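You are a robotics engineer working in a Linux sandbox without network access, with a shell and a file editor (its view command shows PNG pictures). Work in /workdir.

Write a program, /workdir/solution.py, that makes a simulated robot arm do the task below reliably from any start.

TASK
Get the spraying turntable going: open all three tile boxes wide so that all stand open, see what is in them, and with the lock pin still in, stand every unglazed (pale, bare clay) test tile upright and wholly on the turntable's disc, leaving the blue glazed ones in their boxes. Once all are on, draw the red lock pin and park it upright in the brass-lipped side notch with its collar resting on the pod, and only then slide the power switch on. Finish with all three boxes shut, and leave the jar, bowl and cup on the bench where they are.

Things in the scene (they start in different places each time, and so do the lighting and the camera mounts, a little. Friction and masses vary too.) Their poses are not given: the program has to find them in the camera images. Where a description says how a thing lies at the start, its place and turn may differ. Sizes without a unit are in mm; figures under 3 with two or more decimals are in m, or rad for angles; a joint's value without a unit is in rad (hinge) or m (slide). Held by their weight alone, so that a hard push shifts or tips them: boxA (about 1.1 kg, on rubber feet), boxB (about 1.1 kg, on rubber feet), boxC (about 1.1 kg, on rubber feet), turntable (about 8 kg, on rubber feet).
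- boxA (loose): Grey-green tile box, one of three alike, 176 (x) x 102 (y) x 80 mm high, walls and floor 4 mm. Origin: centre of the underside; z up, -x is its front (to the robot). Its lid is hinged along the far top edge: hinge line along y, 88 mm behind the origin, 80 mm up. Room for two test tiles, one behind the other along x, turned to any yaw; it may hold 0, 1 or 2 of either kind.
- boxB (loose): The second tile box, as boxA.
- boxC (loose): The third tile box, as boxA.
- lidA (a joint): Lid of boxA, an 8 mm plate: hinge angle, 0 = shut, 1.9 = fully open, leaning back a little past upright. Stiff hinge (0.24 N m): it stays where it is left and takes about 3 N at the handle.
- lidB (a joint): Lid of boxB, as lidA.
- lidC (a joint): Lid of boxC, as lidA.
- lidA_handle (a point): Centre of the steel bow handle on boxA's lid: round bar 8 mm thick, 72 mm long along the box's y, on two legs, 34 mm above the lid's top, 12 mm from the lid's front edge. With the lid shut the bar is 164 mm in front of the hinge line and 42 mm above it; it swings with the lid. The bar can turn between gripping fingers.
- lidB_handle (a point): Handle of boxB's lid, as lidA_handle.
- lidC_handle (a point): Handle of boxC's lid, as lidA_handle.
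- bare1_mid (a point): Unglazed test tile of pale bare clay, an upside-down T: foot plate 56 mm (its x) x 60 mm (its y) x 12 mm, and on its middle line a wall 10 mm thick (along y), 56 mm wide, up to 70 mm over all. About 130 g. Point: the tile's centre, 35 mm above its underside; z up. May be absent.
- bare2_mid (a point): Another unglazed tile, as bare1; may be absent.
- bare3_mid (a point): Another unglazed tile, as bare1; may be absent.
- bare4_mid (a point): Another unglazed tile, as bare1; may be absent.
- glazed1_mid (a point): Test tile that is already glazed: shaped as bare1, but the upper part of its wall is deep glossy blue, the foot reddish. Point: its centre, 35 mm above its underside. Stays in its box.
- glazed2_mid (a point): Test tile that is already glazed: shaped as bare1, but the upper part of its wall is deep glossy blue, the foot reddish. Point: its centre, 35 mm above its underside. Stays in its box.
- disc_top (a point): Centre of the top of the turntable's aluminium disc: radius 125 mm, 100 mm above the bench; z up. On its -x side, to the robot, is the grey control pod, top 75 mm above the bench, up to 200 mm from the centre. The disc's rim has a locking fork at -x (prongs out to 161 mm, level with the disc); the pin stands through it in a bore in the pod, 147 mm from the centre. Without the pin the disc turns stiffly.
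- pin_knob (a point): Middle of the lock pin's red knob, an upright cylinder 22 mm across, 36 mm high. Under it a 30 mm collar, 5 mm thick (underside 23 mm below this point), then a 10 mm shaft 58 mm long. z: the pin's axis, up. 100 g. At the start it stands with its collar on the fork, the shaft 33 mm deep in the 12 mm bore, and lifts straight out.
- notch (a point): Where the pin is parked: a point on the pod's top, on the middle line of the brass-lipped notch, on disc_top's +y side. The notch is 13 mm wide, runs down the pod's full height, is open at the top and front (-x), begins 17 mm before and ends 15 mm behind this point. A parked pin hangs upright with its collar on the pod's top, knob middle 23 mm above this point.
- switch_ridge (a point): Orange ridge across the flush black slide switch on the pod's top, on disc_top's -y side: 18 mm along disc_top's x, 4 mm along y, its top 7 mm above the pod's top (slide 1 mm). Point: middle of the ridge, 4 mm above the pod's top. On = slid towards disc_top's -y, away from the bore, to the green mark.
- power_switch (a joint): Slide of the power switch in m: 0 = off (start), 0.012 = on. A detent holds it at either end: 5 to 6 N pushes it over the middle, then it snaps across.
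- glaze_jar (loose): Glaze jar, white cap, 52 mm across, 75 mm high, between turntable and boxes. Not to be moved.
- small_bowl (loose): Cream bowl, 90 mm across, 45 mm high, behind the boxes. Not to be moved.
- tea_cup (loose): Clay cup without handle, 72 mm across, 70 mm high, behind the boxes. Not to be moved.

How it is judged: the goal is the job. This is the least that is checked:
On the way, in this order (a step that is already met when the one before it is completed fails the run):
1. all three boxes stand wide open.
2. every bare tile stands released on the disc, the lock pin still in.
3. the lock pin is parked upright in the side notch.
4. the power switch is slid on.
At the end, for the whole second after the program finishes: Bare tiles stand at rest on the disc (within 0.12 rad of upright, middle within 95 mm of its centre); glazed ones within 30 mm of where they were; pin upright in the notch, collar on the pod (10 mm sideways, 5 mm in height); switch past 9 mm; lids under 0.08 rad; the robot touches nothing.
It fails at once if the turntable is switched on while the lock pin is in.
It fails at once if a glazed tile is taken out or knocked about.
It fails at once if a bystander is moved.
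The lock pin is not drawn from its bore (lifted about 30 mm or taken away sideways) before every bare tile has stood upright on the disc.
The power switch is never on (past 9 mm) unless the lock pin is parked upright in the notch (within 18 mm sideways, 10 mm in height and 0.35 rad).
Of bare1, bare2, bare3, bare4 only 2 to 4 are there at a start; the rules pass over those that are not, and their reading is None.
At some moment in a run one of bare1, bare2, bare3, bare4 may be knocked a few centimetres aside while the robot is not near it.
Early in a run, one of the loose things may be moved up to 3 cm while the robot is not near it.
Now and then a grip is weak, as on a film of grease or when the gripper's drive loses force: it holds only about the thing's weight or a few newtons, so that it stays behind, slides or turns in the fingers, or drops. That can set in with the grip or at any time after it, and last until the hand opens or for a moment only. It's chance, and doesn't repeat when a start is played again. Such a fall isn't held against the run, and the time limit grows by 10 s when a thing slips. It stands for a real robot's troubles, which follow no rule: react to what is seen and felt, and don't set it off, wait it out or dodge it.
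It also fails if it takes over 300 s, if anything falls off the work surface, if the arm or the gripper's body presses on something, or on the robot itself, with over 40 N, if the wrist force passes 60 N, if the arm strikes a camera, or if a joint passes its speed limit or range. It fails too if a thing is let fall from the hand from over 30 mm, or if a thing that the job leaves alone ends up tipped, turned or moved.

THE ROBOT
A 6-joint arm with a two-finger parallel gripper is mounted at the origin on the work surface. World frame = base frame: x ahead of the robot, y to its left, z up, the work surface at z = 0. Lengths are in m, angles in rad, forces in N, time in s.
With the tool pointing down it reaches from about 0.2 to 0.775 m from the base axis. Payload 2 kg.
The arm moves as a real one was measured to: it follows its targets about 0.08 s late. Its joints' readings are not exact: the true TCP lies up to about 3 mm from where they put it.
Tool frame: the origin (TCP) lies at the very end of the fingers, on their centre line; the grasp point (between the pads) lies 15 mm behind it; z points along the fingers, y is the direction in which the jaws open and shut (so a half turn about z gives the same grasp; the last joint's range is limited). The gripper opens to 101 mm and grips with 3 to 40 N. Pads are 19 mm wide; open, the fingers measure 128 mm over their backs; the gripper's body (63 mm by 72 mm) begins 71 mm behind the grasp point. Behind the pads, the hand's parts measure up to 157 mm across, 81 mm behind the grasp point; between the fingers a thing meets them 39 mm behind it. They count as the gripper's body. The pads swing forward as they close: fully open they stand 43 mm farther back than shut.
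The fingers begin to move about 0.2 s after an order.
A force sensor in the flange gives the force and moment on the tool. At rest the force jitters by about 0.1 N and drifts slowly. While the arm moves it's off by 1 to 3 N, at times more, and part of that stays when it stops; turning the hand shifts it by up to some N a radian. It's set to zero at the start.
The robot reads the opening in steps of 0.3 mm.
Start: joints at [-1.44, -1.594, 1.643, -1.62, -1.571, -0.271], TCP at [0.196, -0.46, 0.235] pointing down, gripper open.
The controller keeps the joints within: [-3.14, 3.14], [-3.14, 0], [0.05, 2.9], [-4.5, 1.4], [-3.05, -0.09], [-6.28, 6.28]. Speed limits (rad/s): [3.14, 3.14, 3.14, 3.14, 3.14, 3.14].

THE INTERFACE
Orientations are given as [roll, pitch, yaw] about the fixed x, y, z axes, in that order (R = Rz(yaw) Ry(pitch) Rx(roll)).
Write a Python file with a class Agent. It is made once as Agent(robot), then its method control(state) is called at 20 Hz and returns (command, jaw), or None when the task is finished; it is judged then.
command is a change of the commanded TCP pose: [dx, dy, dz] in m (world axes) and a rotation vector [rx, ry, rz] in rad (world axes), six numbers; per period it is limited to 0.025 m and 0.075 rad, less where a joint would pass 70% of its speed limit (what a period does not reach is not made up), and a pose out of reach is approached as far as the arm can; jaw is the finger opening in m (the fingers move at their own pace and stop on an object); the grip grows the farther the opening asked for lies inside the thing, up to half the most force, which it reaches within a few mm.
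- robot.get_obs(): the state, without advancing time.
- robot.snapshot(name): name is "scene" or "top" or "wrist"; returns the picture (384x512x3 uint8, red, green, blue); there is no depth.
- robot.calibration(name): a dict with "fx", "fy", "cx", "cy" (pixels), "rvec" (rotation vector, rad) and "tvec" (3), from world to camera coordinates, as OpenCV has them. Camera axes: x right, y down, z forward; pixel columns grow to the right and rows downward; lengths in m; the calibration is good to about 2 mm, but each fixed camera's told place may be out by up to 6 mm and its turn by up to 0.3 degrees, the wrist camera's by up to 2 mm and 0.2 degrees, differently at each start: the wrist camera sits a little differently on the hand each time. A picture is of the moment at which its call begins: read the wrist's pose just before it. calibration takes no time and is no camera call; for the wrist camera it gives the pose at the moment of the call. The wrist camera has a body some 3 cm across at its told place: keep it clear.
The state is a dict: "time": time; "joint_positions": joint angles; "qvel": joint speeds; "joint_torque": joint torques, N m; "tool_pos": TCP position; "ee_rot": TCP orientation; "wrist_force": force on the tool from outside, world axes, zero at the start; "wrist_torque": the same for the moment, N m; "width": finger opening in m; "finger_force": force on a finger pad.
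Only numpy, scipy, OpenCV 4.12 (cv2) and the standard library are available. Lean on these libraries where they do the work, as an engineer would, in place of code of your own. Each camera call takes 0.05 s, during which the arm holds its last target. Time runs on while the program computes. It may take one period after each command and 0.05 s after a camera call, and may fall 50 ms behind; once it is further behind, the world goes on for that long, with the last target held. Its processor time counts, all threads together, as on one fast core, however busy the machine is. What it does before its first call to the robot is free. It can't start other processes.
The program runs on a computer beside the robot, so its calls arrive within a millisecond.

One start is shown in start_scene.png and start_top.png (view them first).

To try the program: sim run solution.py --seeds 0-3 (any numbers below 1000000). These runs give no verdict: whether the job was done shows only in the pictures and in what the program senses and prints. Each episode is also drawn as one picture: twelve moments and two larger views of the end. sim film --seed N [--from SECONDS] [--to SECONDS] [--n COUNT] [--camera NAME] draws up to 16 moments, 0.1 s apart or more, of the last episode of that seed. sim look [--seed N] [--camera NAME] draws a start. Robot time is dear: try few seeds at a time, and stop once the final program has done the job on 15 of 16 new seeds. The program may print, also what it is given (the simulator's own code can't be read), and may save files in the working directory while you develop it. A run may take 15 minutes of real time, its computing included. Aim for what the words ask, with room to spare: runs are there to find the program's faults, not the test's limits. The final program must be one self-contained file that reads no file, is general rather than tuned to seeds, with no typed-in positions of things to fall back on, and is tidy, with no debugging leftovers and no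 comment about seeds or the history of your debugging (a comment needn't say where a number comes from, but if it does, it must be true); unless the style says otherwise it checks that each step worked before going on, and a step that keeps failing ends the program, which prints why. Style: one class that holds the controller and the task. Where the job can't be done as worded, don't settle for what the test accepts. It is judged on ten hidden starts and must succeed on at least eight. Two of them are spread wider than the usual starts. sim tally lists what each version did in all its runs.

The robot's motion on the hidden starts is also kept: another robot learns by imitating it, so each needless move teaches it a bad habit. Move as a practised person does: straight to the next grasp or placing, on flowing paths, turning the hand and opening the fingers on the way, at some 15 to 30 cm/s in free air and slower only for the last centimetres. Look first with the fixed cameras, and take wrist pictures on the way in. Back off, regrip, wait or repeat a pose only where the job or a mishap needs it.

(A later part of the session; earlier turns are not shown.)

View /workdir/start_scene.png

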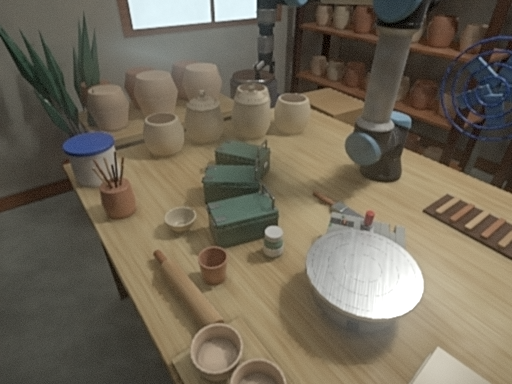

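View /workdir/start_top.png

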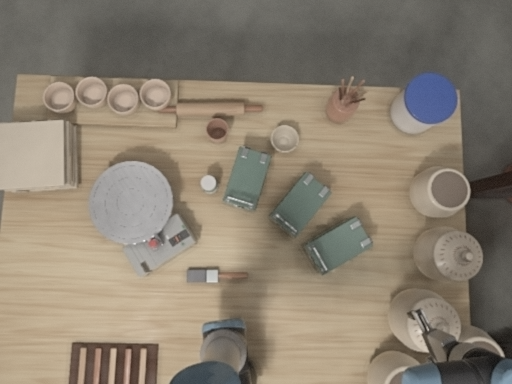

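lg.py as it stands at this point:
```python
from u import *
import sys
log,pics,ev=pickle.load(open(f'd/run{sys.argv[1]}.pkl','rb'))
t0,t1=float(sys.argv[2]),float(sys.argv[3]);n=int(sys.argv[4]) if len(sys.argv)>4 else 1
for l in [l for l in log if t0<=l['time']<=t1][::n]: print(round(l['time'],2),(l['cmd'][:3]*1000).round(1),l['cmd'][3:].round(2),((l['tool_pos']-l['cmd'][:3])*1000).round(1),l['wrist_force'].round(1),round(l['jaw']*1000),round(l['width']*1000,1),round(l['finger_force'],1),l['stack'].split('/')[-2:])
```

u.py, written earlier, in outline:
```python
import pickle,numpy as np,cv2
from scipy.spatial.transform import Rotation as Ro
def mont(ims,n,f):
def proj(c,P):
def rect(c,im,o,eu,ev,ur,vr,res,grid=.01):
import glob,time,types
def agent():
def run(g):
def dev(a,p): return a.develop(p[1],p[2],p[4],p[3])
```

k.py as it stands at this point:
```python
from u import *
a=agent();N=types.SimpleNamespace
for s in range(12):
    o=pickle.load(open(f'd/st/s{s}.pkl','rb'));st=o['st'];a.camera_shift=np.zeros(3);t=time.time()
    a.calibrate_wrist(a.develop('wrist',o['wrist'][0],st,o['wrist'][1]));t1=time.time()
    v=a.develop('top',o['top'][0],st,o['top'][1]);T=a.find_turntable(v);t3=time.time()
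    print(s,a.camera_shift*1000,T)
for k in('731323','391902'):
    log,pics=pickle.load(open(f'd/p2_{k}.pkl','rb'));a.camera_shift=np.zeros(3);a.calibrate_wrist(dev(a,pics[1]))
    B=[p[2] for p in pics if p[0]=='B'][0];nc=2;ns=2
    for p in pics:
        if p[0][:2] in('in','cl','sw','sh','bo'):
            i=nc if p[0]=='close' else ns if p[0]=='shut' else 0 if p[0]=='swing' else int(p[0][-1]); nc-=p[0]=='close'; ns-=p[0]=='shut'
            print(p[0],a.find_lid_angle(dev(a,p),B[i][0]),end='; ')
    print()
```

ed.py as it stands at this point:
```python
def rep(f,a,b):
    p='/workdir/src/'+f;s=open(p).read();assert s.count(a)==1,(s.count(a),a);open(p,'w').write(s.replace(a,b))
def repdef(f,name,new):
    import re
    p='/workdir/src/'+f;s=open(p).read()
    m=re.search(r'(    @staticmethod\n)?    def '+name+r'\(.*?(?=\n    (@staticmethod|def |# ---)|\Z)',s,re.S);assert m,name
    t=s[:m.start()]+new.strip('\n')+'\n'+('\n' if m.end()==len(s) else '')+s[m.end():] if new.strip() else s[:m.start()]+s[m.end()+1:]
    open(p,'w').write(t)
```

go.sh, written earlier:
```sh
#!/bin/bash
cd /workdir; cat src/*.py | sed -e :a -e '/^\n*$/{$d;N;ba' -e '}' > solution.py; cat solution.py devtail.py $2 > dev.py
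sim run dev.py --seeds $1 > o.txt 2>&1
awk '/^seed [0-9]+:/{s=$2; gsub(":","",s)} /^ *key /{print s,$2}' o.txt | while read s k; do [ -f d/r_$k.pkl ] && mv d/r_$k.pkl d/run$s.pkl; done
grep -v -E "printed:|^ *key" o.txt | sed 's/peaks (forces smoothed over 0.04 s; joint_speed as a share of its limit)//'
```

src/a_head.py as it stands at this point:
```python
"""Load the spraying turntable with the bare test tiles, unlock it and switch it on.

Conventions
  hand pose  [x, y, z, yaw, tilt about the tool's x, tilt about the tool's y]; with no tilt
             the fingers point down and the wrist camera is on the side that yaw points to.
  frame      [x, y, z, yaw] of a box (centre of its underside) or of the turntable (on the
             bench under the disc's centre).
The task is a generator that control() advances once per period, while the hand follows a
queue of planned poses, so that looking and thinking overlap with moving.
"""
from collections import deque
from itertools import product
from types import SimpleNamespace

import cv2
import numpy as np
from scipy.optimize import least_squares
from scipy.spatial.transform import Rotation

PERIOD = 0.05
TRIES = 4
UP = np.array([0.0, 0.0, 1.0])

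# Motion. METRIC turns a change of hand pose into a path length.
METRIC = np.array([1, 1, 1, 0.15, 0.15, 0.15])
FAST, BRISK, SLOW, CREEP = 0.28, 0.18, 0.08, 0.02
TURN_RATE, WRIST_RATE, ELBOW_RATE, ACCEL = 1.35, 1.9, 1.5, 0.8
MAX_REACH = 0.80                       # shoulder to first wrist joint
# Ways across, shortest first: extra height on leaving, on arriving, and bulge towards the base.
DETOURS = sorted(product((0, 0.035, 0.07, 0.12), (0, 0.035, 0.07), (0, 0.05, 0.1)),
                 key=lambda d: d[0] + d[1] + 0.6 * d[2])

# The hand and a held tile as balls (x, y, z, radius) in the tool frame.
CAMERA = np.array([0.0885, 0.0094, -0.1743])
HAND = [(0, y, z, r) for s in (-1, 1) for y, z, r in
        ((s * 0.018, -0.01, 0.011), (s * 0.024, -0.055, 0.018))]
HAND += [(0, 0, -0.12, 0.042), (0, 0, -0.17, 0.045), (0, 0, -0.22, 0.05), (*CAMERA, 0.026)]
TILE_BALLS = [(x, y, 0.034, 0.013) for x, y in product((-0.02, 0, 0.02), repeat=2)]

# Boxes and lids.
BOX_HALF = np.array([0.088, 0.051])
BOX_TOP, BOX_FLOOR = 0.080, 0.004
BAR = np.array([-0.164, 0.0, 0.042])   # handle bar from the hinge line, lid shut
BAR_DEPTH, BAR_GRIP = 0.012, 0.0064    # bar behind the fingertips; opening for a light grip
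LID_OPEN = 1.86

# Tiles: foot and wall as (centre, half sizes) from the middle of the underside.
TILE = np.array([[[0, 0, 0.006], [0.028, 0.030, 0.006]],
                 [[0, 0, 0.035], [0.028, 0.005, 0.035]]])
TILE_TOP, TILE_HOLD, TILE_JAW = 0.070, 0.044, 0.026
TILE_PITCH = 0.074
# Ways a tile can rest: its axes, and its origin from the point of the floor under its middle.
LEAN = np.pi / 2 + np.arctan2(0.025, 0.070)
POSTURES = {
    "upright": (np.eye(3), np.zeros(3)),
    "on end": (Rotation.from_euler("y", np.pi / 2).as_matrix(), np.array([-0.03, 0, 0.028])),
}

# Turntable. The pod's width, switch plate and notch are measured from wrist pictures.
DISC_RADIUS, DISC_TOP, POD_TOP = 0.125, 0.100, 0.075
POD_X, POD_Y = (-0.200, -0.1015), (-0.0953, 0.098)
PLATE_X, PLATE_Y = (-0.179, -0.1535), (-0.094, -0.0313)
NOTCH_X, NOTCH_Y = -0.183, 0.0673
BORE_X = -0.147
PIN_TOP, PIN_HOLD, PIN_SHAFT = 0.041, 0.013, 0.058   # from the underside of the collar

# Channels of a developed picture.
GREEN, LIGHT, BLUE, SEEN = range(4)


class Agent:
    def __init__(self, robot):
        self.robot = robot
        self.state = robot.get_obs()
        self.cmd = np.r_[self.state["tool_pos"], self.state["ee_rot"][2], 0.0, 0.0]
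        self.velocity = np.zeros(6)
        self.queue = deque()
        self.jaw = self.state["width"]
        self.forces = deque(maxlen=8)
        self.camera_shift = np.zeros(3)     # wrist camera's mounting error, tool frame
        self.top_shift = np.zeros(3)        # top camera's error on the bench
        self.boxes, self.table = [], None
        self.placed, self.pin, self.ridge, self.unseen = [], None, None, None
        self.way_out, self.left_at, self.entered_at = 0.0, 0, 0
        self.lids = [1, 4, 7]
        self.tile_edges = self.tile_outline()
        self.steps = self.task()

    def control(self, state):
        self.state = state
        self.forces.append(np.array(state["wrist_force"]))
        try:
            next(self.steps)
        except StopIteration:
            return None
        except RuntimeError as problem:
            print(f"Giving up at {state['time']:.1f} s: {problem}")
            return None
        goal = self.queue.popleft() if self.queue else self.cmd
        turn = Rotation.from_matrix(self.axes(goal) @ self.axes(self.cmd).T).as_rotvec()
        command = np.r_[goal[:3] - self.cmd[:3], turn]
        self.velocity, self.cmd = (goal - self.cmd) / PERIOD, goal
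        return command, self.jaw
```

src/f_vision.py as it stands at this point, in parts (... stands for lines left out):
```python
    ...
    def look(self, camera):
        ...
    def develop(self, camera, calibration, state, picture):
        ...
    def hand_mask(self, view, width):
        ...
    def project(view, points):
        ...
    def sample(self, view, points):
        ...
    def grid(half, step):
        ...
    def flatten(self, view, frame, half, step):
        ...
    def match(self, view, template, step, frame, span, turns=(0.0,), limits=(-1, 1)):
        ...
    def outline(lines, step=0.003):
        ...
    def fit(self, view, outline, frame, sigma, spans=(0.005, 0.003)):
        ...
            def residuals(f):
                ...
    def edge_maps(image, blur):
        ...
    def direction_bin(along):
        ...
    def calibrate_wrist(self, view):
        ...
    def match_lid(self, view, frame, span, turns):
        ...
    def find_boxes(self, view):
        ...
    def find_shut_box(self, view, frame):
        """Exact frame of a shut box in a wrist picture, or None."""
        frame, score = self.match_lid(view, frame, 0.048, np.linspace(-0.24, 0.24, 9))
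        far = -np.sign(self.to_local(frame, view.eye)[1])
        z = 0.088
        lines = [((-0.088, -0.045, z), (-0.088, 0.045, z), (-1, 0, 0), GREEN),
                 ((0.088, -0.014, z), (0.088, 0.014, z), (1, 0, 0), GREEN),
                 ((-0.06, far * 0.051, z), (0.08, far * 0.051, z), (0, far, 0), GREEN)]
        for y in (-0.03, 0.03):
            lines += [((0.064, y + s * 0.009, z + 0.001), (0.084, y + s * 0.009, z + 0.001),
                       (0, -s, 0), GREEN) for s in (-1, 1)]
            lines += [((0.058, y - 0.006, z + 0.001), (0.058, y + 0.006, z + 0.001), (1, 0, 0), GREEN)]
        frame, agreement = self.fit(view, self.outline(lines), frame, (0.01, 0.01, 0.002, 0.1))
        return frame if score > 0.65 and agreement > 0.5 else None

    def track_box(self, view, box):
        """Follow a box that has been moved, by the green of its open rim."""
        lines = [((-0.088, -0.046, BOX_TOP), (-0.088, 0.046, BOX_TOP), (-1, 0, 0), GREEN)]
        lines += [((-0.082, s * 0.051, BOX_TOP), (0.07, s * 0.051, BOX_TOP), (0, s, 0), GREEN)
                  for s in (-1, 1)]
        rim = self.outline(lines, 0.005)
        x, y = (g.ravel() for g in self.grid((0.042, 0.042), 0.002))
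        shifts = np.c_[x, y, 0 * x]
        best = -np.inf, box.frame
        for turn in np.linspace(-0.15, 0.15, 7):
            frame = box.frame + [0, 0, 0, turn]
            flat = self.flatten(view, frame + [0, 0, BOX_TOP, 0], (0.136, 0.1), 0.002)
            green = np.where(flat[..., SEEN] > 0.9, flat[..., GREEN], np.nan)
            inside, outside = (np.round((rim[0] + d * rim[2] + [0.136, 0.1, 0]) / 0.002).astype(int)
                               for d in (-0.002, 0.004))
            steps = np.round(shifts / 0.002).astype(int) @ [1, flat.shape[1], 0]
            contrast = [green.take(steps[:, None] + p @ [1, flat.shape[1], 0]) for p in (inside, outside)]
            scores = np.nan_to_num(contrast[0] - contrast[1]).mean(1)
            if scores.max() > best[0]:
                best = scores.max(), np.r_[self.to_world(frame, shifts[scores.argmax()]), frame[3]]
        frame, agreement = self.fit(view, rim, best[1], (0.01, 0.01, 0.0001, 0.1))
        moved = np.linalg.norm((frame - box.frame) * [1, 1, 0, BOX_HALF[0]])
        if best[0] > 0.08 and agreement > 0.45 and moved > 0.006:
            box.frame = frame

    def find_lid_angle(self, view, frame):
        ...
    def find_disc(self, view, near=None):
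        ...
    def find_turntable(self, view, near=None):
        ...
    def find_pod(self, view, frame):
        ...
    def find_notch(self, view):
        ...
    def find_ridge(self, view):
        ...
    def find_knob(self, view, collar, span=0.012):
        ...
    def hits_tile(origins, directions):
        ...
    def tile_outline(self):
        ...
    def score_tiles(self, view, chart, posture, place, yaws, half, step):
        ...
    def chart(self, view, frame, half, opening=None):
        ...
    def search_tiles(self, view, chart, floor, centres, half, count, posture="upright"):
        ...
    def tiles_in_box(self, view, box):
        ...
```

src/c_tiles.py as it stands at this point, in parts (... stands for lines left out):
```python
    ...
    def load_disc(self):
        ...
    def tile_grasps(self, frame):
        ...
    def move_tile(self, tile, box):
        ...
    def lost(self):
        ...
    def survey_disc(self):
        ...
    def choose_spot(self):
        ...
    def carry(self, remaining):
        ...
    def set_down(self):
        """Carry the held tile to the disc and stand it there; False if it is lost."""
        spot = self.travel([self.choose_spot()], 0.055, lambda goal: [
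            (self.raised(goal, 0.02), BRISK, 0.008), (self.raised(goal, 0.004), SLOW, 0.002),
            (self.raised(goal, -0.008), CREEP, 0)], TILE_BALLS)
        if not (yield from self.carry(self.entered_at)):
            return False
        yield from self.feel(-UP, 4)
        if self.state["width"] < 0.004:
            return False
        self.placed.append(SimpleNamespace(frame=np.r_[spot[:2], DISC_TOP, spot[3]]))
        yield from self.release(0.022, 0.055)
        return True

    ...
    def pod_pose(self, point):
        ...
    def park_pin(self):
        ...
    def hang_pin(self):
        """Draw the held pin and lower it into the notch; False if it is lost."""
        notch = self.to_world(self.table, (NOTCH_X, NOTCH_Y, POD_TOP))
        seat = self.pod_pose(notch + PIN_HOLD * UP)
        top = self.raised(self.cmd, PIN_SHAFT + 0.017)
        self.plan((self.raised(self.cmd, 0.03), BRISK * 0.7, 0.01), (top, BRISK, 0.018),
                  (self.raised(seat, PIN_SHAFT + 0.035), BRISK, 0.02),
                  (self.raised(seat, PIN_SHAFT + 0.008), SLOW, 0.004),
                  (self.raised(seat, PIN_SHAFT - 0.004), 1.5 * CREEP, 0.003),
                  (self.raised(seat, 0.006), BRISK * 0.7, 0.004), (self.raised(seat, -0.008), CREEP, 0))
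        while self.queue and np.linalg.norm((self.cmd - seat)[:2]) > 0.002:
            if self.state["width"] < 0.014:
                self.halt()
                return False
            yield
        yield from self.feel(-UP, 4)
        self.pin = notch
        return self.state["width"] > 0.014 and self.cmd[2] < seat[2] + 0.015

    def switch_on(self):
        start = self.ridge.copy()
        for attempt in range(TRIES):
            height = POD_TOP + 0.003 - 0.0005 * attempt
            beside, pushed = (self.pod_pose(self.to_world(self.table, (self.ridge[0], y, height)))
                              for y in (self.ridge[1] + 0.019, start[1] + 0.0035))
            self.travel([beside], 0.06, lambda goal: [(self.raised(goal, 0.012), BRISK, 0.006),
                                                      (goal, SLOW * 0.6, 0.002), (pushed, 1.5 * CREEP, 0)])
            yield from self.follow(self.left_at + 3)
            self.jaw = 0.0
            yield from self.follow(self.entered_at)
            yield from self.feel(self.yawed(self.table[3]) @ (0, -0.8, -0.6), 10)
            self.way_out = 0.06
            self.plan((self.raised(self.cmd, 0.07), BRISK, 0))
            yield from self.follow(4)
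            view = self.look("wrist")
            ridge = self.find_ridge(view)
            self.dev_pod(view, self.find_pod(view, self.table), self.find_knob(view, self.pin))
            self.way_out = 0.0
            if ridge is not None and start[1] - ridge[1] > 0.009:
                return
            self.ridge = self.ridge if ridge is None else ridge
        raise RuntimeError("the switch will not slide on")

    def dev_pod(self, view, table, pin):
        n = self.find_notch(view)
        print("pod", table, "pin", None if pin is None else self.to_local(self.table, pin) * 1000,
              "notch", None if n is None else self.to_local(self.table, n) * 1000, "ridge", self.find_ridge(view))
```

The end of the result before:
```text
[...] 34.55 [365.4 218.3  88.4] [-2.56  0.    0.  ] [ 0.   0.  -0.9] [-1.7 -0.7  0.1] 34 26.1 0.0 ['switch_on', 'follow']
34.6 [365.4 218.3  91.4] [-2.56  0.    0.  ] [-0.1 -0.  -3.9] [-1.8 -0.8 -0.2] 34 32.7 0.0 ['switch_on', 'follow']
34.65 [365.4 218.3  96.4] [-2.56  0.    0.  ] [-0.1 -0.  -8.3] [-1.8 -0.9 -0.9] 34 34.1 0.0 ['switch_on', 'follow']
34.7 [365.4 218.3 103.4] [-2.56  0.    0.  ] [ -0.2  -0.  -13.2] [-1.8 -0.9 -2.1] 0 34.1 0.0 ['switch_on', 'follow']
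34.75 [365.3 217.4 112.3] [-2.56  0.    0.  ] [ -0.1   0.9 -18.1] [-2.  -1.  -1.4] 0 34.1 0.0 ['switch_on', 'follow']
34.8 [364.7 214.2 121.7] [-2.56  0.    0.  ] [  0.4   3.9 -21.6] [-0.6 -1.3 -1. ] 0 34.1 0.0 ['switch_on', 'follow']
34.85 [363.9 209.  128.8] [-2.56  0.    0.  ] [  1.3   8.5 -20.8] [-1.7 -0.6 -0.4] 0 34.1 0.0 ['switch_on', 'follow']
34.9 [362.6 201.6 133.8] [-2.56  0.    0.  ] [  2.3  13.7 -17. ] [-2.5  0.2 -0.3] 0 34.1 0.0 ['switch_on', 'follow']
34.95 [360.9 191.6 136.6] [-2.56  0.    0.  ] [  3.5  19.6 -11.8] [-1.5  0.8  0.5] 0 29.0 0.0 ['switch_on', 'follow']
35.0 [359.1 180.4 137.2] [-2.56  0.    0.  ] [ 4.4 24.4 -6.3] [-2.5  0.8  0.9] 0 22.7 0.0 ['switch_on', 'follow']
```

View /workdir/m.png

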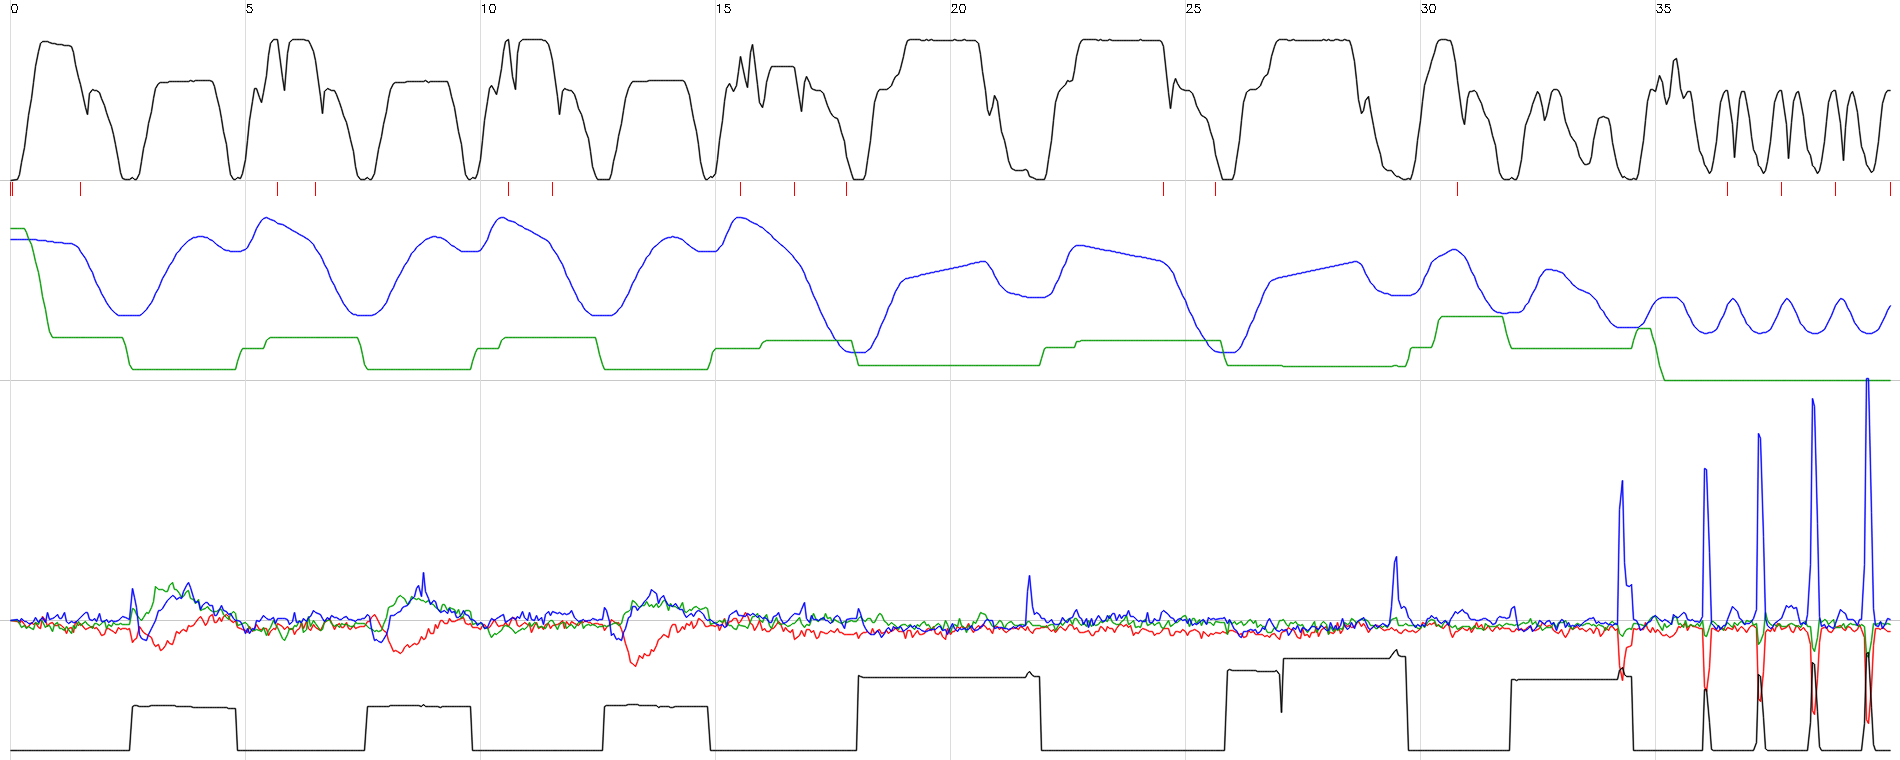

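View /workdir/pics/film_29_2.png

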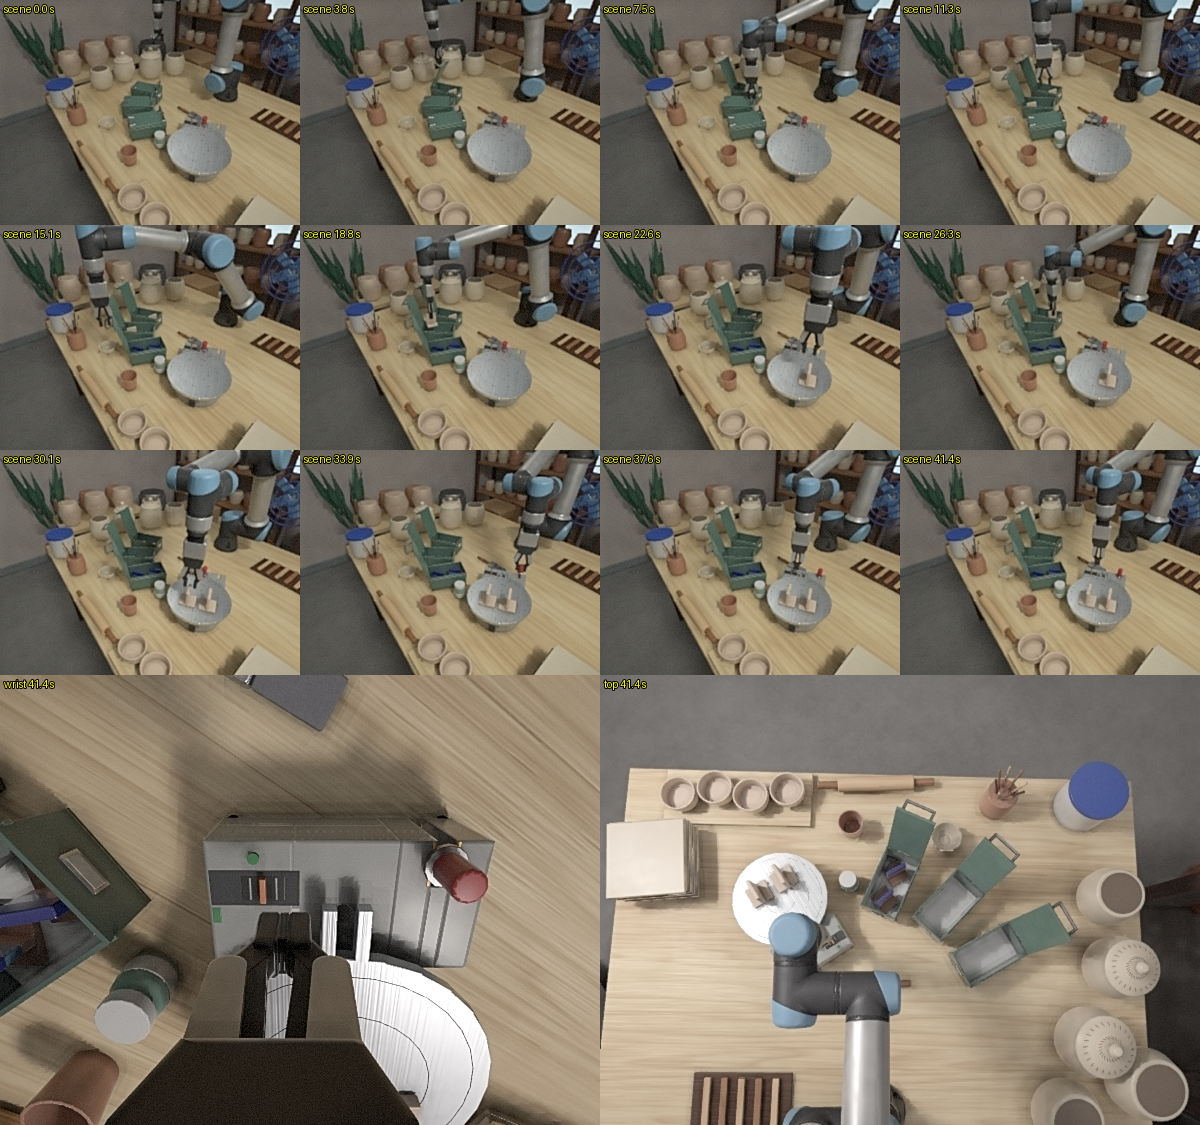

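```bash
cd /workdir; python3 lg.py 2 35.7 36.4; python3 lg.py 2 39.3 39.7; python3 lg.py 2 26.8 27.3;  python3 lg.py 2 21 22; python3 lg.py 2 29 29.7
```

```text
35.7 [436.6 140.7  90.8] [-2.56  0.    0.  ] [-0.5  0.1 20.4] [-2.1 -1.5  0. ] 0 -0.0 0.0 ['switch_on', 'feel']
35.75 [436.6 140.7  85.7] [-2.56  0.    0.  ] [-0.1 -0.  16.6] [-0.9 -1.  -0.1] 0 -0.0 0.0 ['switch_on', 'feel']
35.8 [436.6 140.7  82.6] [-2.56  0.    0.  ] [-0.1 -0.  11.9] [-1.2 -1.1  0. ] 0 -0.0 0.0 ['switch_on', 'feel']
35.85 [436.6 140.7  80.2] [-2.56  0.    0.  ] [-0.2 -0.   8.3] [-1.3 -1.3 -0.2] 0 -0.0 0.0 ['switch_on', 'feel']
35.9 [436.7 140.6  77.9] [-2.56  0.    0.  ] [-0.3  0.1  6.5] [-1.5 -0.7 -0.4] 0 -0.0 0.0 ['switch_on', 'feel']
35.95 [437.4 139.5  76.7] [-2.56  0.    0.  ] [-1.   1.2  4.7] [-1.7 -1.4 -0.6] 0 -0.0 0.0 ['switch_on', 'feel']
36.0 [438.2 138.2  76.7] [-2.56  0.    0.  ] [-1.7  2.4  2.4] [-1.7 -0.2  0.7] 0 -0.0 0.0 ['switch_on', 'feel']
36.05 [437.3 139.8  78. ] [-2.56  0.    0.  ] [0. 0. 0.] [-13.3  -3.1  30.4] 0 0.0 15.2 ['switch_on', 'feel']
36.1 [437.3 139.8  79. ] [-2.56  0.    0.  ] [ 0.7 -1.  -1. ] [-14.2  -3.3  30. ] 0 0.0 15.1 ['switch_on', 'follow']
36.15 [437.3 139.8  82. ] [-2.56  0.    0.  ] [ 0.5 -0.7 -3.5] [-9.5 -1.4 13.5] 0 -0.0 6.8 ['switch_on', 'follow']
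36.2 [437.3 139.8  87. ] [-2.56  0.    0.  ] [-0.  -0.1 -8. ] [-1.7 -0.3 -0.8] 0 -0.0 0.0 ['switch_on', 'follow']
36.25 [437.3 139.8  94. ] [-2.56  0.    0.  ] [ -0.2  -0.  -13.1] [-1.6 -0.3 -1.1] 0 -0.0 0.0 ['switch_on', 'follow']
36.3 [437.3 139.8 102.8] [-2.56  0.    0.  ] [ -0.3  -0.  -17.9] [-2.  -0.8 -1.8] 0 -0.0 0.0 ['switch_on', 'follow']
36.35 [437.3 139.8 111.8] [-2.56  0.    0.  ] [ -0.3  -0.  -21. ] [-2.3 -1.4 -1. ] 0 -0.0 0.0 ['switch_on', 'follow']
36.4 [437.3 139.8 120.8] [-2.56  0.    0.  ] [ -0.2  -0.  -22.3] [-1.7 -1.4 -1.8] 0 -0.0 0.0 ['switch_on', 'follow']
39.3 [437.7 141.5  79.6] [-2.56  0.    0.  ] [-0.2 -0.   9.6] [-1.9 -1.1 -1. ] 0 -0.0 0.0 ['switch_on', 'feel']
39.35 [437.7 141.5  77.2] [-2.56  0.    0.  ] [-0.3 -0.   7.1] [-1.  -1.2  0. ] 0 -0.0 0.0 ['switch_on', 'feel']
39.4 [438.2 140.7  75.4] [-2.56  0.    0.  ] [-0.7  0.7  5.5] [-1.9 -0.9  0.2] 0 -0.0 0.0 ['switch_on', 'feel']
39.45 [439.  139.4  75.2] [-2.56  0.    0.  ] [-1.4  1.9  3.2] [-3.4 -1.2 11.1] 0 0.0 6.6 ['switch_on', 'feel']
39.5 [438.6 140.5  77.6] [-2.56  0.    0.  ] [0. 0. 0.] [-19.8  -7.   48.2] 0 0.0 24.2 ['switch_on', 'feel']
39.55 [438.6 140.5  78.6] [-2.56  0.    0.  ] [ 0.7 -1.  -1. ] [-20.7  -7.6  48.2] 0 0.0 24.4 ['switch_on', 'follow']
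39.6 [438.6 140.5  81.6] [-2.56  0.    0.  ] [ 0.5 -0.8 -3.3] [-13.2  -4.1  21.5] 0 0.0 10.6 ['switch_on', 'follow']
39.65 [438.6 140.5  86.6] [-2.56  0.    0.  ] [ 0.  -0.2 -7.7] [-5.1 -0.8  2.3] 0 -0.0 1.4 ['switch_on', 'follow']
39.7 [438.6 140.5  93.6] [-2.56  0.    0.  ] [ -0.1  -0.  -12.9] [-1.7 -1.  -1.1] 0 -0.0 0.0 ['switch_on', 'follow']
26.8 [ 421.1 -203.1  168.9] [-3.15  0.    0.  ] [-11.7 -29.6  -7. ] [-3.5 -2.4  0.4] 0 9.4 19.7 ['set_down', 'carry']
26.85 [ 426.4 -190.2  169.7] [-3.13  0.    0.  ] [-12.6 -31.7  -3.8] [-3.  -2.5 -0.6] 0 9.4 19.7 ['set_down', 'carry']
26.9 [ 431.6 -177.2  170.6] [-3.12  0.    0.  ] [-12.9 -32.5  -2.5] [-2.6 -1.4 -1.5] 0 9.4 19.7 ['set_down', 'carry']
26.95 [ 436.9 -164.3  171.4] [-3.1  0.   0. ] [-13.  -32.5  -2.2] [-3.3 -1.7 -2.1] 0 9.4 19.8 ['set_down', 'carry']
27.0 [ 442.2 -151.3  172.3] [-3.08  0.    0.  ] [-13.1 -32.5  -2.2] [-4.  -0.1 -2.3] 0 9.4 18.9 ['set_down', 'carry']
27.05 [ 447.4 -138.4  173.1] [-3.07  0.    0.  ] [-13.1 -32.5  -2.2] [-2.4 -0.1 -1.8] 0 9.7 9.5 ['set_down', 'carry']
27.1 [ 452.7 -125.5  174. ] [-3.05  0.    0.  ] [-13.1 -32.4  -2.2] [-2.4  0.1 -2.2] 0 9.1 22.8 ['set_down', 'carry']
27.15 [ 458.  -112.5  174.8] [-3.03  0.    0.  ] [-13.1 -32.4  -2.2] [-2.2 -0.8 -1.9] 0 9.1 22.8 ['set_down', 'carry']
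27.2 [463.3 -99.6 175.7] [-3.02  0.    0.  ] [-13.1 -32.4  -2.2] [-1.5 -1.3 -3. ] 0 9.1 22.8 ['set_down', 'carry']
27.25 [468.5 -86.6 176.5] [-3.  0.  0.] [-13.1 -32.4  -2.3] [-2.  -0.6 -2.5] 0 9.1 22.8 ['set_down', 'carry']
27.3 [473.8 -73.7 177.4] [-2.98  0.    0.  ] [-13.1 -32.4  -2.2] [-1.9 -0.6 -1.6] 0 9.1 22.8 ['set_down', 'carry']
21.0 [566.4 315.9 153.3] [-2.56  0.    0.  ] [-0.2  0.  12.9] [-1.4 -0.7 -1.5] 0 9.4 18.1 ['set_down', 'feel']
21.05 [566.4 315.9 149.4] [-2.56  0.    0.  ] [-0.3 -0.  10.6] [-1.9 -0.2 -1.5] 0 9.4 18.1 ['set_down', 'feel']
21.1 [566.4 315.9 146.9] [-2.56  0.    0.  ] [-0.3 -0.   8.2] [-1.4 -0.3 -1.4] 0 9.4 18.1 ['set_down', 'feel']
21.15 [566.4 315.9 145.7] [-2.56  0.    0.  ] [-0.2 -0.   5.5] [-2.3 -1.6 -1.7] 0 9.4 18.1 ['set_down', 'feel']
21.2 [566.4 315.9 144.7] [-2.56  0.    0.  ] [-0.2 -0.1  3.4] [-2.6 -1.  -1.8] 0 9.4 18.1 ['set_down', 'feel']
21.25 [566.4 315.9 143.7] [-2.56  0.    0.  ] [-0.2 -0.1  2.5] [-2.1 -0.5 -1.8] 0 9.4 18.1 ['set_down', 'feel']
21.3 [566.4 315.9 142.7] [-2.56  0.    0.  ] [-0.2 -0.   2.3] [-1.8 -0.3 -1.7] 0 9.4 18.1 ['set_down', 'feel']
21.35 [566.4 315.9 141.7] [-2.56  0.    0.  ] [-0.1 -0.   2.3] [-1.6 -0.8 -1.3] 0 9.4 18.1 ['set_down', 'feel']
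21.4 [566.4 315.9 140.7] [-2.56  0.    0.  ] [-0.1 -0.   2.3] [-1.6 -1.1 -1.7] 0 9.4 18.1 ['set_down', 'feel']
21.45 [566.4 315.9 139.7] [-2.56  0.    0.  ] [-0.1 -0.   2.3] [-2.  -1.1 -1.2] 0 9.4 18.1 ['set_down', 'feel']
21.5 [566.4 315.9 138.7] [-2.56  0.    0.  ] [-0.1 -0.   2.3] [-1.3 -0.9 -1.2] 0 9.4 18.1 ['set_down', 'feel']
21.55 [566.4 315.9 137.7] [-2.56  0.    0.  ] [-0.1 -0.   2.3] [-1.5 -1.  -1.3] 0 9.4 18.0 ['set_down', 'feel']
21.6 [566.4 315.9 136.8] [-2.56  0.    0.  ] [-0.1 -0.   2.2] [-2.  -1.1 -1. ] 0 9.4 18.1 ['set_down', 'feel']
21.65 [566.3 315.9 138. ] [-2.56  0.    0.  ] [0. 0. 0.] [-1.2 -0.4  5.7] 0 9.4 19.2 ['set_down', 'feel']
21.7 [566.3 315.9 138. ] [-2.56  0.    0.  ] [ 0.3  0.2 -0.2] [-2.  -0.2  8.8] 22 9.4 19.6 ['set_down', 'release']
21.75 [566.3 315.9 138. ] [-2.56  0.    0.  ] [ 0.1  0.1 -0. ] [-2.7 -1.1  2.6] 22 9.4 18.6 ['set_down', 'release']
21.8 [566.3 315.9 138. ] [-2.56  0.    0.  ] [0.  0.  0.1] [-1.9 -1.1  1.1] 22 9.4 18.4 ['set_down', 'release']
21.85 [566.3 315.9 138. ] [-2.56  0.    0.  ] [0.  0.  0.1] [-1.6 -1.1  1.4] 22 9.4 18.4 ['set_down', 'release']
21.9 [566.3 315.9 138. ] [-2.56  0.    0.  ] [0.  0.  0.1] [-1.6 -1.   1.2] 22 9.4 18.4 ['set_down', 'release']
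21.95 [566.3 315.9 139. ] [-2.56  0.    0.  ] [-0.  0. -1.] [-1.5 -1.2  0.4] 22 14.5 0.0 ['move_tile', 'follow']
22.0 [566.3 315.9 142. ] [-2.56  0.    0.  ] [-0.  -0.  -3.9] [-1.4 -1.4  0.3] 22 20.7 0.0 ['move_tile', 'follow']
29.0 [607.2 254.2 147.9] [-2.56  0.    0.  ] [-0.3 -0.   9.5] [-1.4 -1.2 -1.3] 0 9.1 22.8 ['set_down', 'feel']
29.05 [607.2 254.2 146.2] [-2.56  0.    0.  ] [-0.2 -0.   6.9] [-1.1 -1.7 -0.9] 0 9.1 22.8 ['set_down', 'feel']
29.1 [607.2 254.2 145.2] [-2.56  0.    0.  ] [-0.2 -0.   4.3] [-1.1 -1.7 -1.6] 0 9.1 22.8 ['set_down', 'feel']
29.15 [607.2 254.2 144.2] [-2.56  0.    0.  ] [-0.2 -0.   2.8] [-1.6 -1.2 -1.1] 0 9.1 22.8 ['set_down', 'feel']
29.2 [607.2 254.2 143.2] [-2.56  0.    0.  ] [-0.2 -0.   2.4] [-2.  -1.5 -0.6] 0 9.1 22.8 ['set_down', 'feel']
29.25 [607.2 254.2 142.2] [-2.56  0.    0.  ] [-0.1 -0.   2.3] [-2.  -1.2 -0.9] 0 9.1 22.8 ['set_down', 'feel']
29.3 [607.2 254.2 141.2] [-2.56  0.    0.  ] [-0.1 -0.   2.3] [-1.9 -1.4 -1.3] 0 9.1 22.8 ['set_down', 'feel']
29.35 [607.2 254.2 140.2] [-2.56  0.    0.  ] [-0.1 -0.   2.3] [-2.  -0.8 -0.7] 0 9.1 22.8 ['set_down', 'feel']
29.4 [607.2 254.2 139.2] [-2.56  0.    0.  ] [-0.1 -0.   2.3] [-1.6  0.1  2.7] 0 9.1 23.5 ['set_down', 'feel']
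29.45 [607.5 254.3 141.1] [-2.56  0.    0.  ] [0. 0. 0.] [-2.1  0.2 11.6] 0 9.4 24.7 ['set_down', 'feel']
29.5 [607.5 254.3 141.1] [-2.56  0.    0.  ] [ 0.3  0.2 -0.2] [-2.   0.6 12.8] 22 9.4 25.0 ['set_down', 'release']
29.55 [607.5 254.3 141.1] [-2.56  0.    0.  ] [0.1 0.1 0.1] [-2.6 -1.1  4. ] 22 9.1 23.6 ['set_down', 'release']
29.6 [607.5 254.3 141.1] [-2.56  0.    0.  ] [0.1 0.  0.2] [-2.7 -1.1  2.4] 22 9.1 23.3 ['set_down', 'release']
29.65 [607.5 254.3 141.1] [-2.56  0.    0.  ] [0.1 0.  0.2] [-2.1 -1.1  2.7] 22 9.1 23.4 ['set_down', 'release']
29.7 [607.5 254.3 141.1] [-2.56  0.    0.  ] [0.1 0.  0.2] [-2.  -0.7  2.5] 22 9.1 23.4 ['set_down', 'release']
```

```bash
cd /workdir; cat > t_touch.py <<'E'

_B=Agent
class Agent(_B):
    def touch(s,name,pose,nom):
        s.plan((s.raised(s.cmd,.05),BRISK,.03),(s.raised(pose,.07),FAST,.03),(s.raised(pose,.012),BRISK,.003),(s.raised(pose,-.008),.01,0))
        yield from s.follow(45)
        r=yield from s.feel(-UP,3)
        print(name,r,'contact-nominal',round((s.state['tool_pos'][2]-nom)*1000,1))
    def task(s):
        s.calibrate_wrist(s.look("wrist")); s.survey_bench(); s.jaw=0
        b=s.boxes[1]; s.choose_swing(b)
        s.approach([s.lid_pose(b,0)],.115,.05); yield from s.follow(s.entered_at-2)
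        yield from s.sight_lid(b); print('box',b.frame,s.camera_shift); yield from s.follow()
        p=s.lid_pose(b,0); p[:3]=s.to_world(b.frame*[1,1,0,1],(0,0,.088))
        yield from s.touch('lid',p,.088)
        s.way_out=.08
        s.approach([s.pod_pose(s.pin+PIN_HOLD*UP)],.11,.045); yield from s.follow(s.entered_at-1)
        t=s.find_pod(s.look('wrist'),s.table); yield from s.follow(); print('pod',t,s.find_pod(s.look('wrist'),s.table)); t[2]=0; s.table=t
        for n,q in(('pod',(-.175,.04,.075)),('beside',(-.166,-.035,.075)),('beside2',(-.166,-.039,.075)),('ridge',(-.166,-.056,.079)),('disc',(-.05,0,.1))):
            if n=='disc': s.plan((s.raised(s.cmd,.05),BRISK,0)); yield from s.follow()
            yield from s.touch(n,s.pod_pose(s.to_world(t,q)),q[2])
E
cp d/run2.pkl d/keep2.pkl; ./go.sh 2 t_touch.py
cat > k.py <<'E'
from u import *
a=agent();N=types.SimpleNamespace
log,pics,ev=pickle.load(open('d/keep2.pkl','rb'))
for ks,i in(((3,10),0),((5,8),1)):
  for fl in(0,.004,.008,.012):
    out=[]
    for k in ks:
        p=pics[k];a.camera_shift=p[5]['cam'];v=dev(a,p);f=pics[8][5]['boxes'][i][0]
        ch=a.chart(v,f+[0,0,.08,0],a.ns['BOX_HALF']+.005,a.ns['BOX_HALF']-.004)
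        t=run(a.search_tiles(v,ch,fl,((-.03,0),(.03,0)),(.03,.021),1))[0];out+=[t.frame*1000,round(float(t.score),2)]
    print(fl,*out,f[2])
for l in log:
    if 17.7<l['time']<18.3: print(l['time'],l['cmd'][2],l['tool_pos'][2],l['wrist_force'],l['width'])
E
python3 k.py
```

```text
seed 2: ran (17.95 s)
  : {'wrist_N': 13.99, 'joint_speed': 0.42}
    box [ 0.5487 -0.184  -0.0009 -0.7493] [-0.001   0.0012 -0.0002]
    lid True contact-nominal 2.0
    pod [ 0.5561  0.2638 -0.0014  0.58  ] [ 0.5561  0.263  -0.0008  0.5812]
    pod True contact-nominal 2.7
    beside True contact-nominal 3.6
    beside2 True contact-nominal 3.5
    ridge True contact-nominal 5.4
    disc True contact-nominal -0.3
seed 2 drawn, picture: /workdir/pics/film_30_2.png
1 run
0 [ 397.6089 -252.5103    0.      -53.1872] 0.98 [ 399.5979 -255.9807    0.      -77.7201] 0.93 -0.0026258234488360558
0.004 [ 398.9738 -252.8806    4.     -103.1872] 0.96 [ 398.233  -255.6103    4.     -103.1872] 0.92 -0.0026258234488360558
0.008 [ 398.233  -255.6103    8.     -103.1872] 0.97 [ 397.7358 -254.7427    8.      -53.1872] 0.89 -0.0026258234488360558
0.012 [ 399.2275 -257.3456   12.     -103.1872] 0.96 [ 396.3709 -254.3724   12.      -77.7201] 0.89 -0.0026258234488360558
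0 [ 578.9281 -209.9838    0.     -303.262 ] 0.96 [ 580.4351 -212.7639    0.     -278.7291] 1.1 -0.0020401479302352143
0.004 [ 578.9749 -211.3972    4.     -328.7291] 0.95 [ 579.705  -212.0806    4.     -278.7291] 1.1 -0.0020401479302352143
0.008 [ 578.2916 -212.1273    8.     -328.7291] 0.95 [ 578.2916 -212.1273    8.     -278.7291] 1.08 -0.0020401479302352143
0.012 [ 579.7518 -213.494    12.     -278.7291] 0.93 [ 577.5615 -211.444    12.     -278.7291] 1.06 -0.0020401479302352143
17.75 0.04595985206976479 0.049574952111947006 [-2.9255 -0.2775 -1.6092] 0.026128000000000002
17.8 0.04595985206976479 0.047199224846862904 [-2.9047 -0.5559  0.0002] 0.026128000000000002
17.9 0.04595985206976479 0.0458769228305403 [-2.954  -0.1289  0.2819] 0.026128000000000002
17.95 0.04595985206976479 0.04588841928884836 [-2.8847 -0.3596  0.203 ] 0.021016
18.0 0.04595985206976479 0.04591435649823379 [-2.5532 -0.2794  0.2672] 0.014768000000000002
18.05 0.04595985206976479 0.045957736928922195 [-3.6176  0.3944  2.209 ] 0.009372
18.1 0.046959852130120126 0.04600656820022339 [-2.9076  0.6303  1.3557] 0.009372
18.15 0.04995985221213799 0.04606010416338514 [-2.4463 -0.1836 -0.9077] 0.009372
18.2 0.05495985230808986 0.0465639618264642 [-2.5185 -0.2607 -1.786 ] 0.009372
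18.25 0.061959852413131004 0.0485352821665655 [-2.3425  0.2614 -2.2473] 0.009372
```

```bash
cd /workdir; python3 - <<'E'
from ed import *
rep('a_head.py','0.08, 0.02\n','0.08, 0.015\n')
rep('f_vision.py','(0.01, 0.01, 0.002, 0.1))','(0.01, 0.01, 0.0001, 0.1))')
rep('c_tiles.py','''(self.raised(goal, 0.004), SLOW, 0.002),
            (self.raised(goal, -0.008), CREEP, 0)]''','''(self.raised(goal, 0.001), SLOW, 0.002),
            (self.raised(goal, -0.01), 1.5 * CREEP, 0)]''')
rep('c_tiles.py','''        self.placed.append(Sim''','''        print("tile contact", round((self.cmd[2] - spot[2]) * 1000, 1))
        self.placed.append(Sim''')
rep('c_tiles.py','''        self.pin = notch
''','''        self.pin = notch
        print("pin contact", round((self.cmd[2] - seat[2]) * 1000, 1))
''')
repdef('c_tiles.py','switch_on','''
    def switch_on(self):
        start = self.ridge[1]
        for _ in range(TRIES):
            beside = self.pod_pose(self.to_world(self.table, (self.ridge[0], self.ridge[1] + 0.02, POD_TOP)))
            self.travel([beside], 0.075, lambda goal: [(self.raised(goal, 0.02), BRISK, 0.006),
                                                       (self.raised(goal, 0.008), SLOW, 0.002),
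                                                       (self.raised(goal, -0.004), CREEP, 0)])
            yield from self.follow(self.left_at + 3)
            self.jaw = 0.0
            yield from self.follow(self.entered_at)
            view = self.look("wrist")
            self.dev_pod(view, None, self.find_knob(view, self.pin))
            yield from self.feel(-UP, 3)
            print("switch contact", round((self.cmd[2] - beside[2]) * 1000, 1), self.table[2])
            push = self.yawed(self.table[3]) @ (0, -1, 0)
            clear = self.raised(self.cmd, 0.0015)
            end = clear + np.r_[(self.ridge[1] + 0.02 - start - 0.0035) * push, 0, 0, 0]
            self.plan((clear, 2 * CREEP, 0.001), (end, 2 * CREEP, 0))
            self.forces.extend([self.forces[0]] * 8)
            yield from self.feel(push, 12, remaining=1)
            self.plan((self.raised(self.cmd, 0.12), BRISK, 0))
            while self.state["tool_pos"][2] < end[2] + 0.03:
                yield
            ridge = self.find_ridge(self.look("wrist"))
            print("ridge", ridge)
            if ridge is not None and start - ridge[1] > 0.009:
                return
            self.ridge = self.ridge if ridge is None else ridge
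        raise RuntimeError("the switch will not slide on")
''')
E
cat > t_lost.py <<'E'

_B=Agent
class Agent(_B):
    def lost(s):
        print('LOST at',s.state['tool_pos'],s.stack())
        yield from s.pause(.5)
        s.look('top'); s.look('scene'); s.look('wrist')
E
time ./go.sh 0-7 t_lost.py
```

```text
seed 0: ran (55.05 s)
  : {'wrist_N': 24.92, 'joint_speed': 0.58}
    tile contact -4.2
    tile contact -2.2
    pod [0.4982 0.3682 0.0008 0.7041] pin [-143.5336    0.9919  100.    ] notch [-182.8943   69.4171   74.9969] ridge [-0.1659 -0.0554  0.081 ]
    pin contact 1.0
    pod None pin [-184.4095   67.1851   75.    ] notch None ridge [-0.1653 -0.0553  0.081 ]
    switch contact 2.7 0.0007533250120873025
    ridge [-0.1679 -0.0667  0.081 ]
    38.8 s: lost a lid's handle, taking it again
seed 1: ran (51.4 s)
  : {'wrist_N': 17.27, 'joint_speed': 0.52}
    tile contact -3.7
    tile contact -3.3
    pod [ 0.5136  0.3423 -0.0017  0.5131] pin [-144.2758    0.7607  100.    ] notch [-182.8996   67.8163   75.0038] ridge [-0.1663 -0.056   0.081 ]
    pin contact 1.0
    pod None pin [-182.5091   68.1712   75.    ] notch None ridge [-0.1655 -0.0559  0.081 ]
    switch contact 5.5 -0.0017445220649532356
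    ridge [-0.1677 -0.0672  0.081 ]
    45.8 s: lost a lid's handle, taking it again
    47.2 s: lost a lid's handle, taking it again
    48.6 s: lost a lid's handle, taking it again
    50.1 s: lost a lid's handle, taking it again
    Giving up at 50.1 s: a lid will not shut
seed 2: ran (54.0 s)
  : {'wrist_N': 28.15, 'joint_speed': 0.6}
    tile contact -4.3
    tile contact -3.2
    pod [ 0.5554  0.2625 -0.0012  0.5798] pin [-145.0677    1.1253  100.    ] notch [-182.9086   66.7311   74.9987] ridge [-0.1659 -0.0558  0.081 ]
    pin contact 0.9
    pod None pin [-181.3269   66.2043   75.    ] notch [-182.8698   65.8197   74.9985] ridge [-0.1633 -0.0569  0.081 ]
    switch contact 4.8 -0.0011787099766341624
    ridge [-0.1666 -0.0677  0.081 ]
seed 3: ran (59.6 s)
  : {'wrist_N': 26.71, 'joint_speed': 0.5}
    tile contact -3.9
    tile contact -3.1
    tile contact -1.7
    pod [ 0.5374  0.3755 -0.0001  0.7119] pin [-145.5896    0.1038  100.    ] notch [-182.9042   67.7119   75.001 ] ridge [-0.166  -0.0562  0.081 ]
    pin contact 0.9
    pod None pin [-181.5896   67.4038   75.    ] notch None ridge [-0.1652 -0.0561  0.081 ]
    switch contact 3.9 -0.00010705764400786855
    ridge [-0.1673 -0.0676  0.081 ]
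seed 4: ran (53.95 s)
  : {'wrist_N': 24.14, 'joint_speed': 0.48}
    tile contact -4.3
    tile contact -2.0
    pod [ 0.5289  0.2824 -0.0017  0.4786] pin [-145.6518    0.4271  100.    ] notch [-182.8929   67.2561   75.0036] ridge [-0.1664 -0.0564  0.081 ]
    pin contact 0.9
    pod None pin [-181.6518   67.7271   75.    ] notch None ridge [-0.1658 -0.0566  0.081 ]
    switch contact 5.0 -0.0017394056409445885
    ridge [-0.1683 -0.0676  0.081 ]
seed 5: ran (57.95 s)
  : {'wrist_N': 27.8, 'joint_speed': 0.54}
    tile contact -3.8
    tile contact -1.6
    pod [ 0.4998  0.3879 -0.0001  0.6679] pin [-144.1911    0.3316  100.    ] notch [-182.9766   66.4348   74.9985] ridge [-0.1657 -0.0555  0.081 ]
    pin contact 1.0
    pod None pin [-183.    67.3   75. ] notch None ridge [-0.1648 -0.0555  0.081 ]
    switch contact 3.8 -0.00011744419562813302
    ridge [-0.1672 -0.067   0.081 ]
seed 6: ran (70.2 s)
  : {'wrist_N': 29.22, 'joint_speed': 0.48}
    tile contact -0.1
    tile contact -1.9
    tile contact -3.3
    tile contact -1.9
    pod [0.5222 0.396  0.0005 0.6408] pin [-145.0027    1.0055  100.    ] notch [-182.9629   67.2946   75.0019] ridge [-0.1659 -0.0557  0.081 ]
    pin contact 0.9
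    pod None pin [-183.    67.3   75. ] notch None ridge [-0.1656 -0.0557  0.081 ]
    switch contact 3.3 0.0005166902665520862
    ridge [-0.1682 -0.0673  0.081 ]
    64.2 s: lost a lid's handle, taking it again
seed 7: ran (70.5 s)
  : {'wrist_N': 26.87, 'joint_speed': 0.51}
    tile contact -3.4
    tile contact -3.0
    tile contact -1.8
    tile contact -3.1
    pod [ 0.5706  0.2786 -0.0006  0.5119] pin [-145.6383    0.3819  100.    ] notch None ridge [-0.166  -0.0568  0.081 ]
    45.6 s: lost the pin
    LOST at [0.4436 0.2076 0.175 ] 
    pod [ 0.5702  0.2794 -0.0004  0.5164] pin [-145.6366    0.3758  100.    ] notch [-182.8999   67.5363   74.9988] ridge [-0.1661 -0.0566  0.081 ]
    pin contact 0.9
    pod None pin [-181.6366   67.6758   75.    ] notch None ridge [-0.1657 -0.0566  0.081 ]
    switch contact 4.0 -0.00035167757278199707
    ridge [-0.168  -0.0679  0.081 ]
seed 0 drawn, picture: /workdir/pics/film_38_0.png
seed 1 drawn, picture: /workdir/pics/film_38_1.png
seed 2 drawn, picture: /workdir/pics/film_38_2.png
seed 3 drawn, picture: /workdir/pics/film_38_3.png
seed 4 drawn, picture: /workdir/pics/film_38_4.png
seed 5 drawn, picture: /workdir/pics/film_38_5.png
seed 6 drawn, picture: /workdir/pics/film_38_6.png
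seed 7 drawn, picture: /workdir/pics/film_38_7.png
8 run

real	3m35.877s
user	0m0.061s
sys	0m0.037s
```

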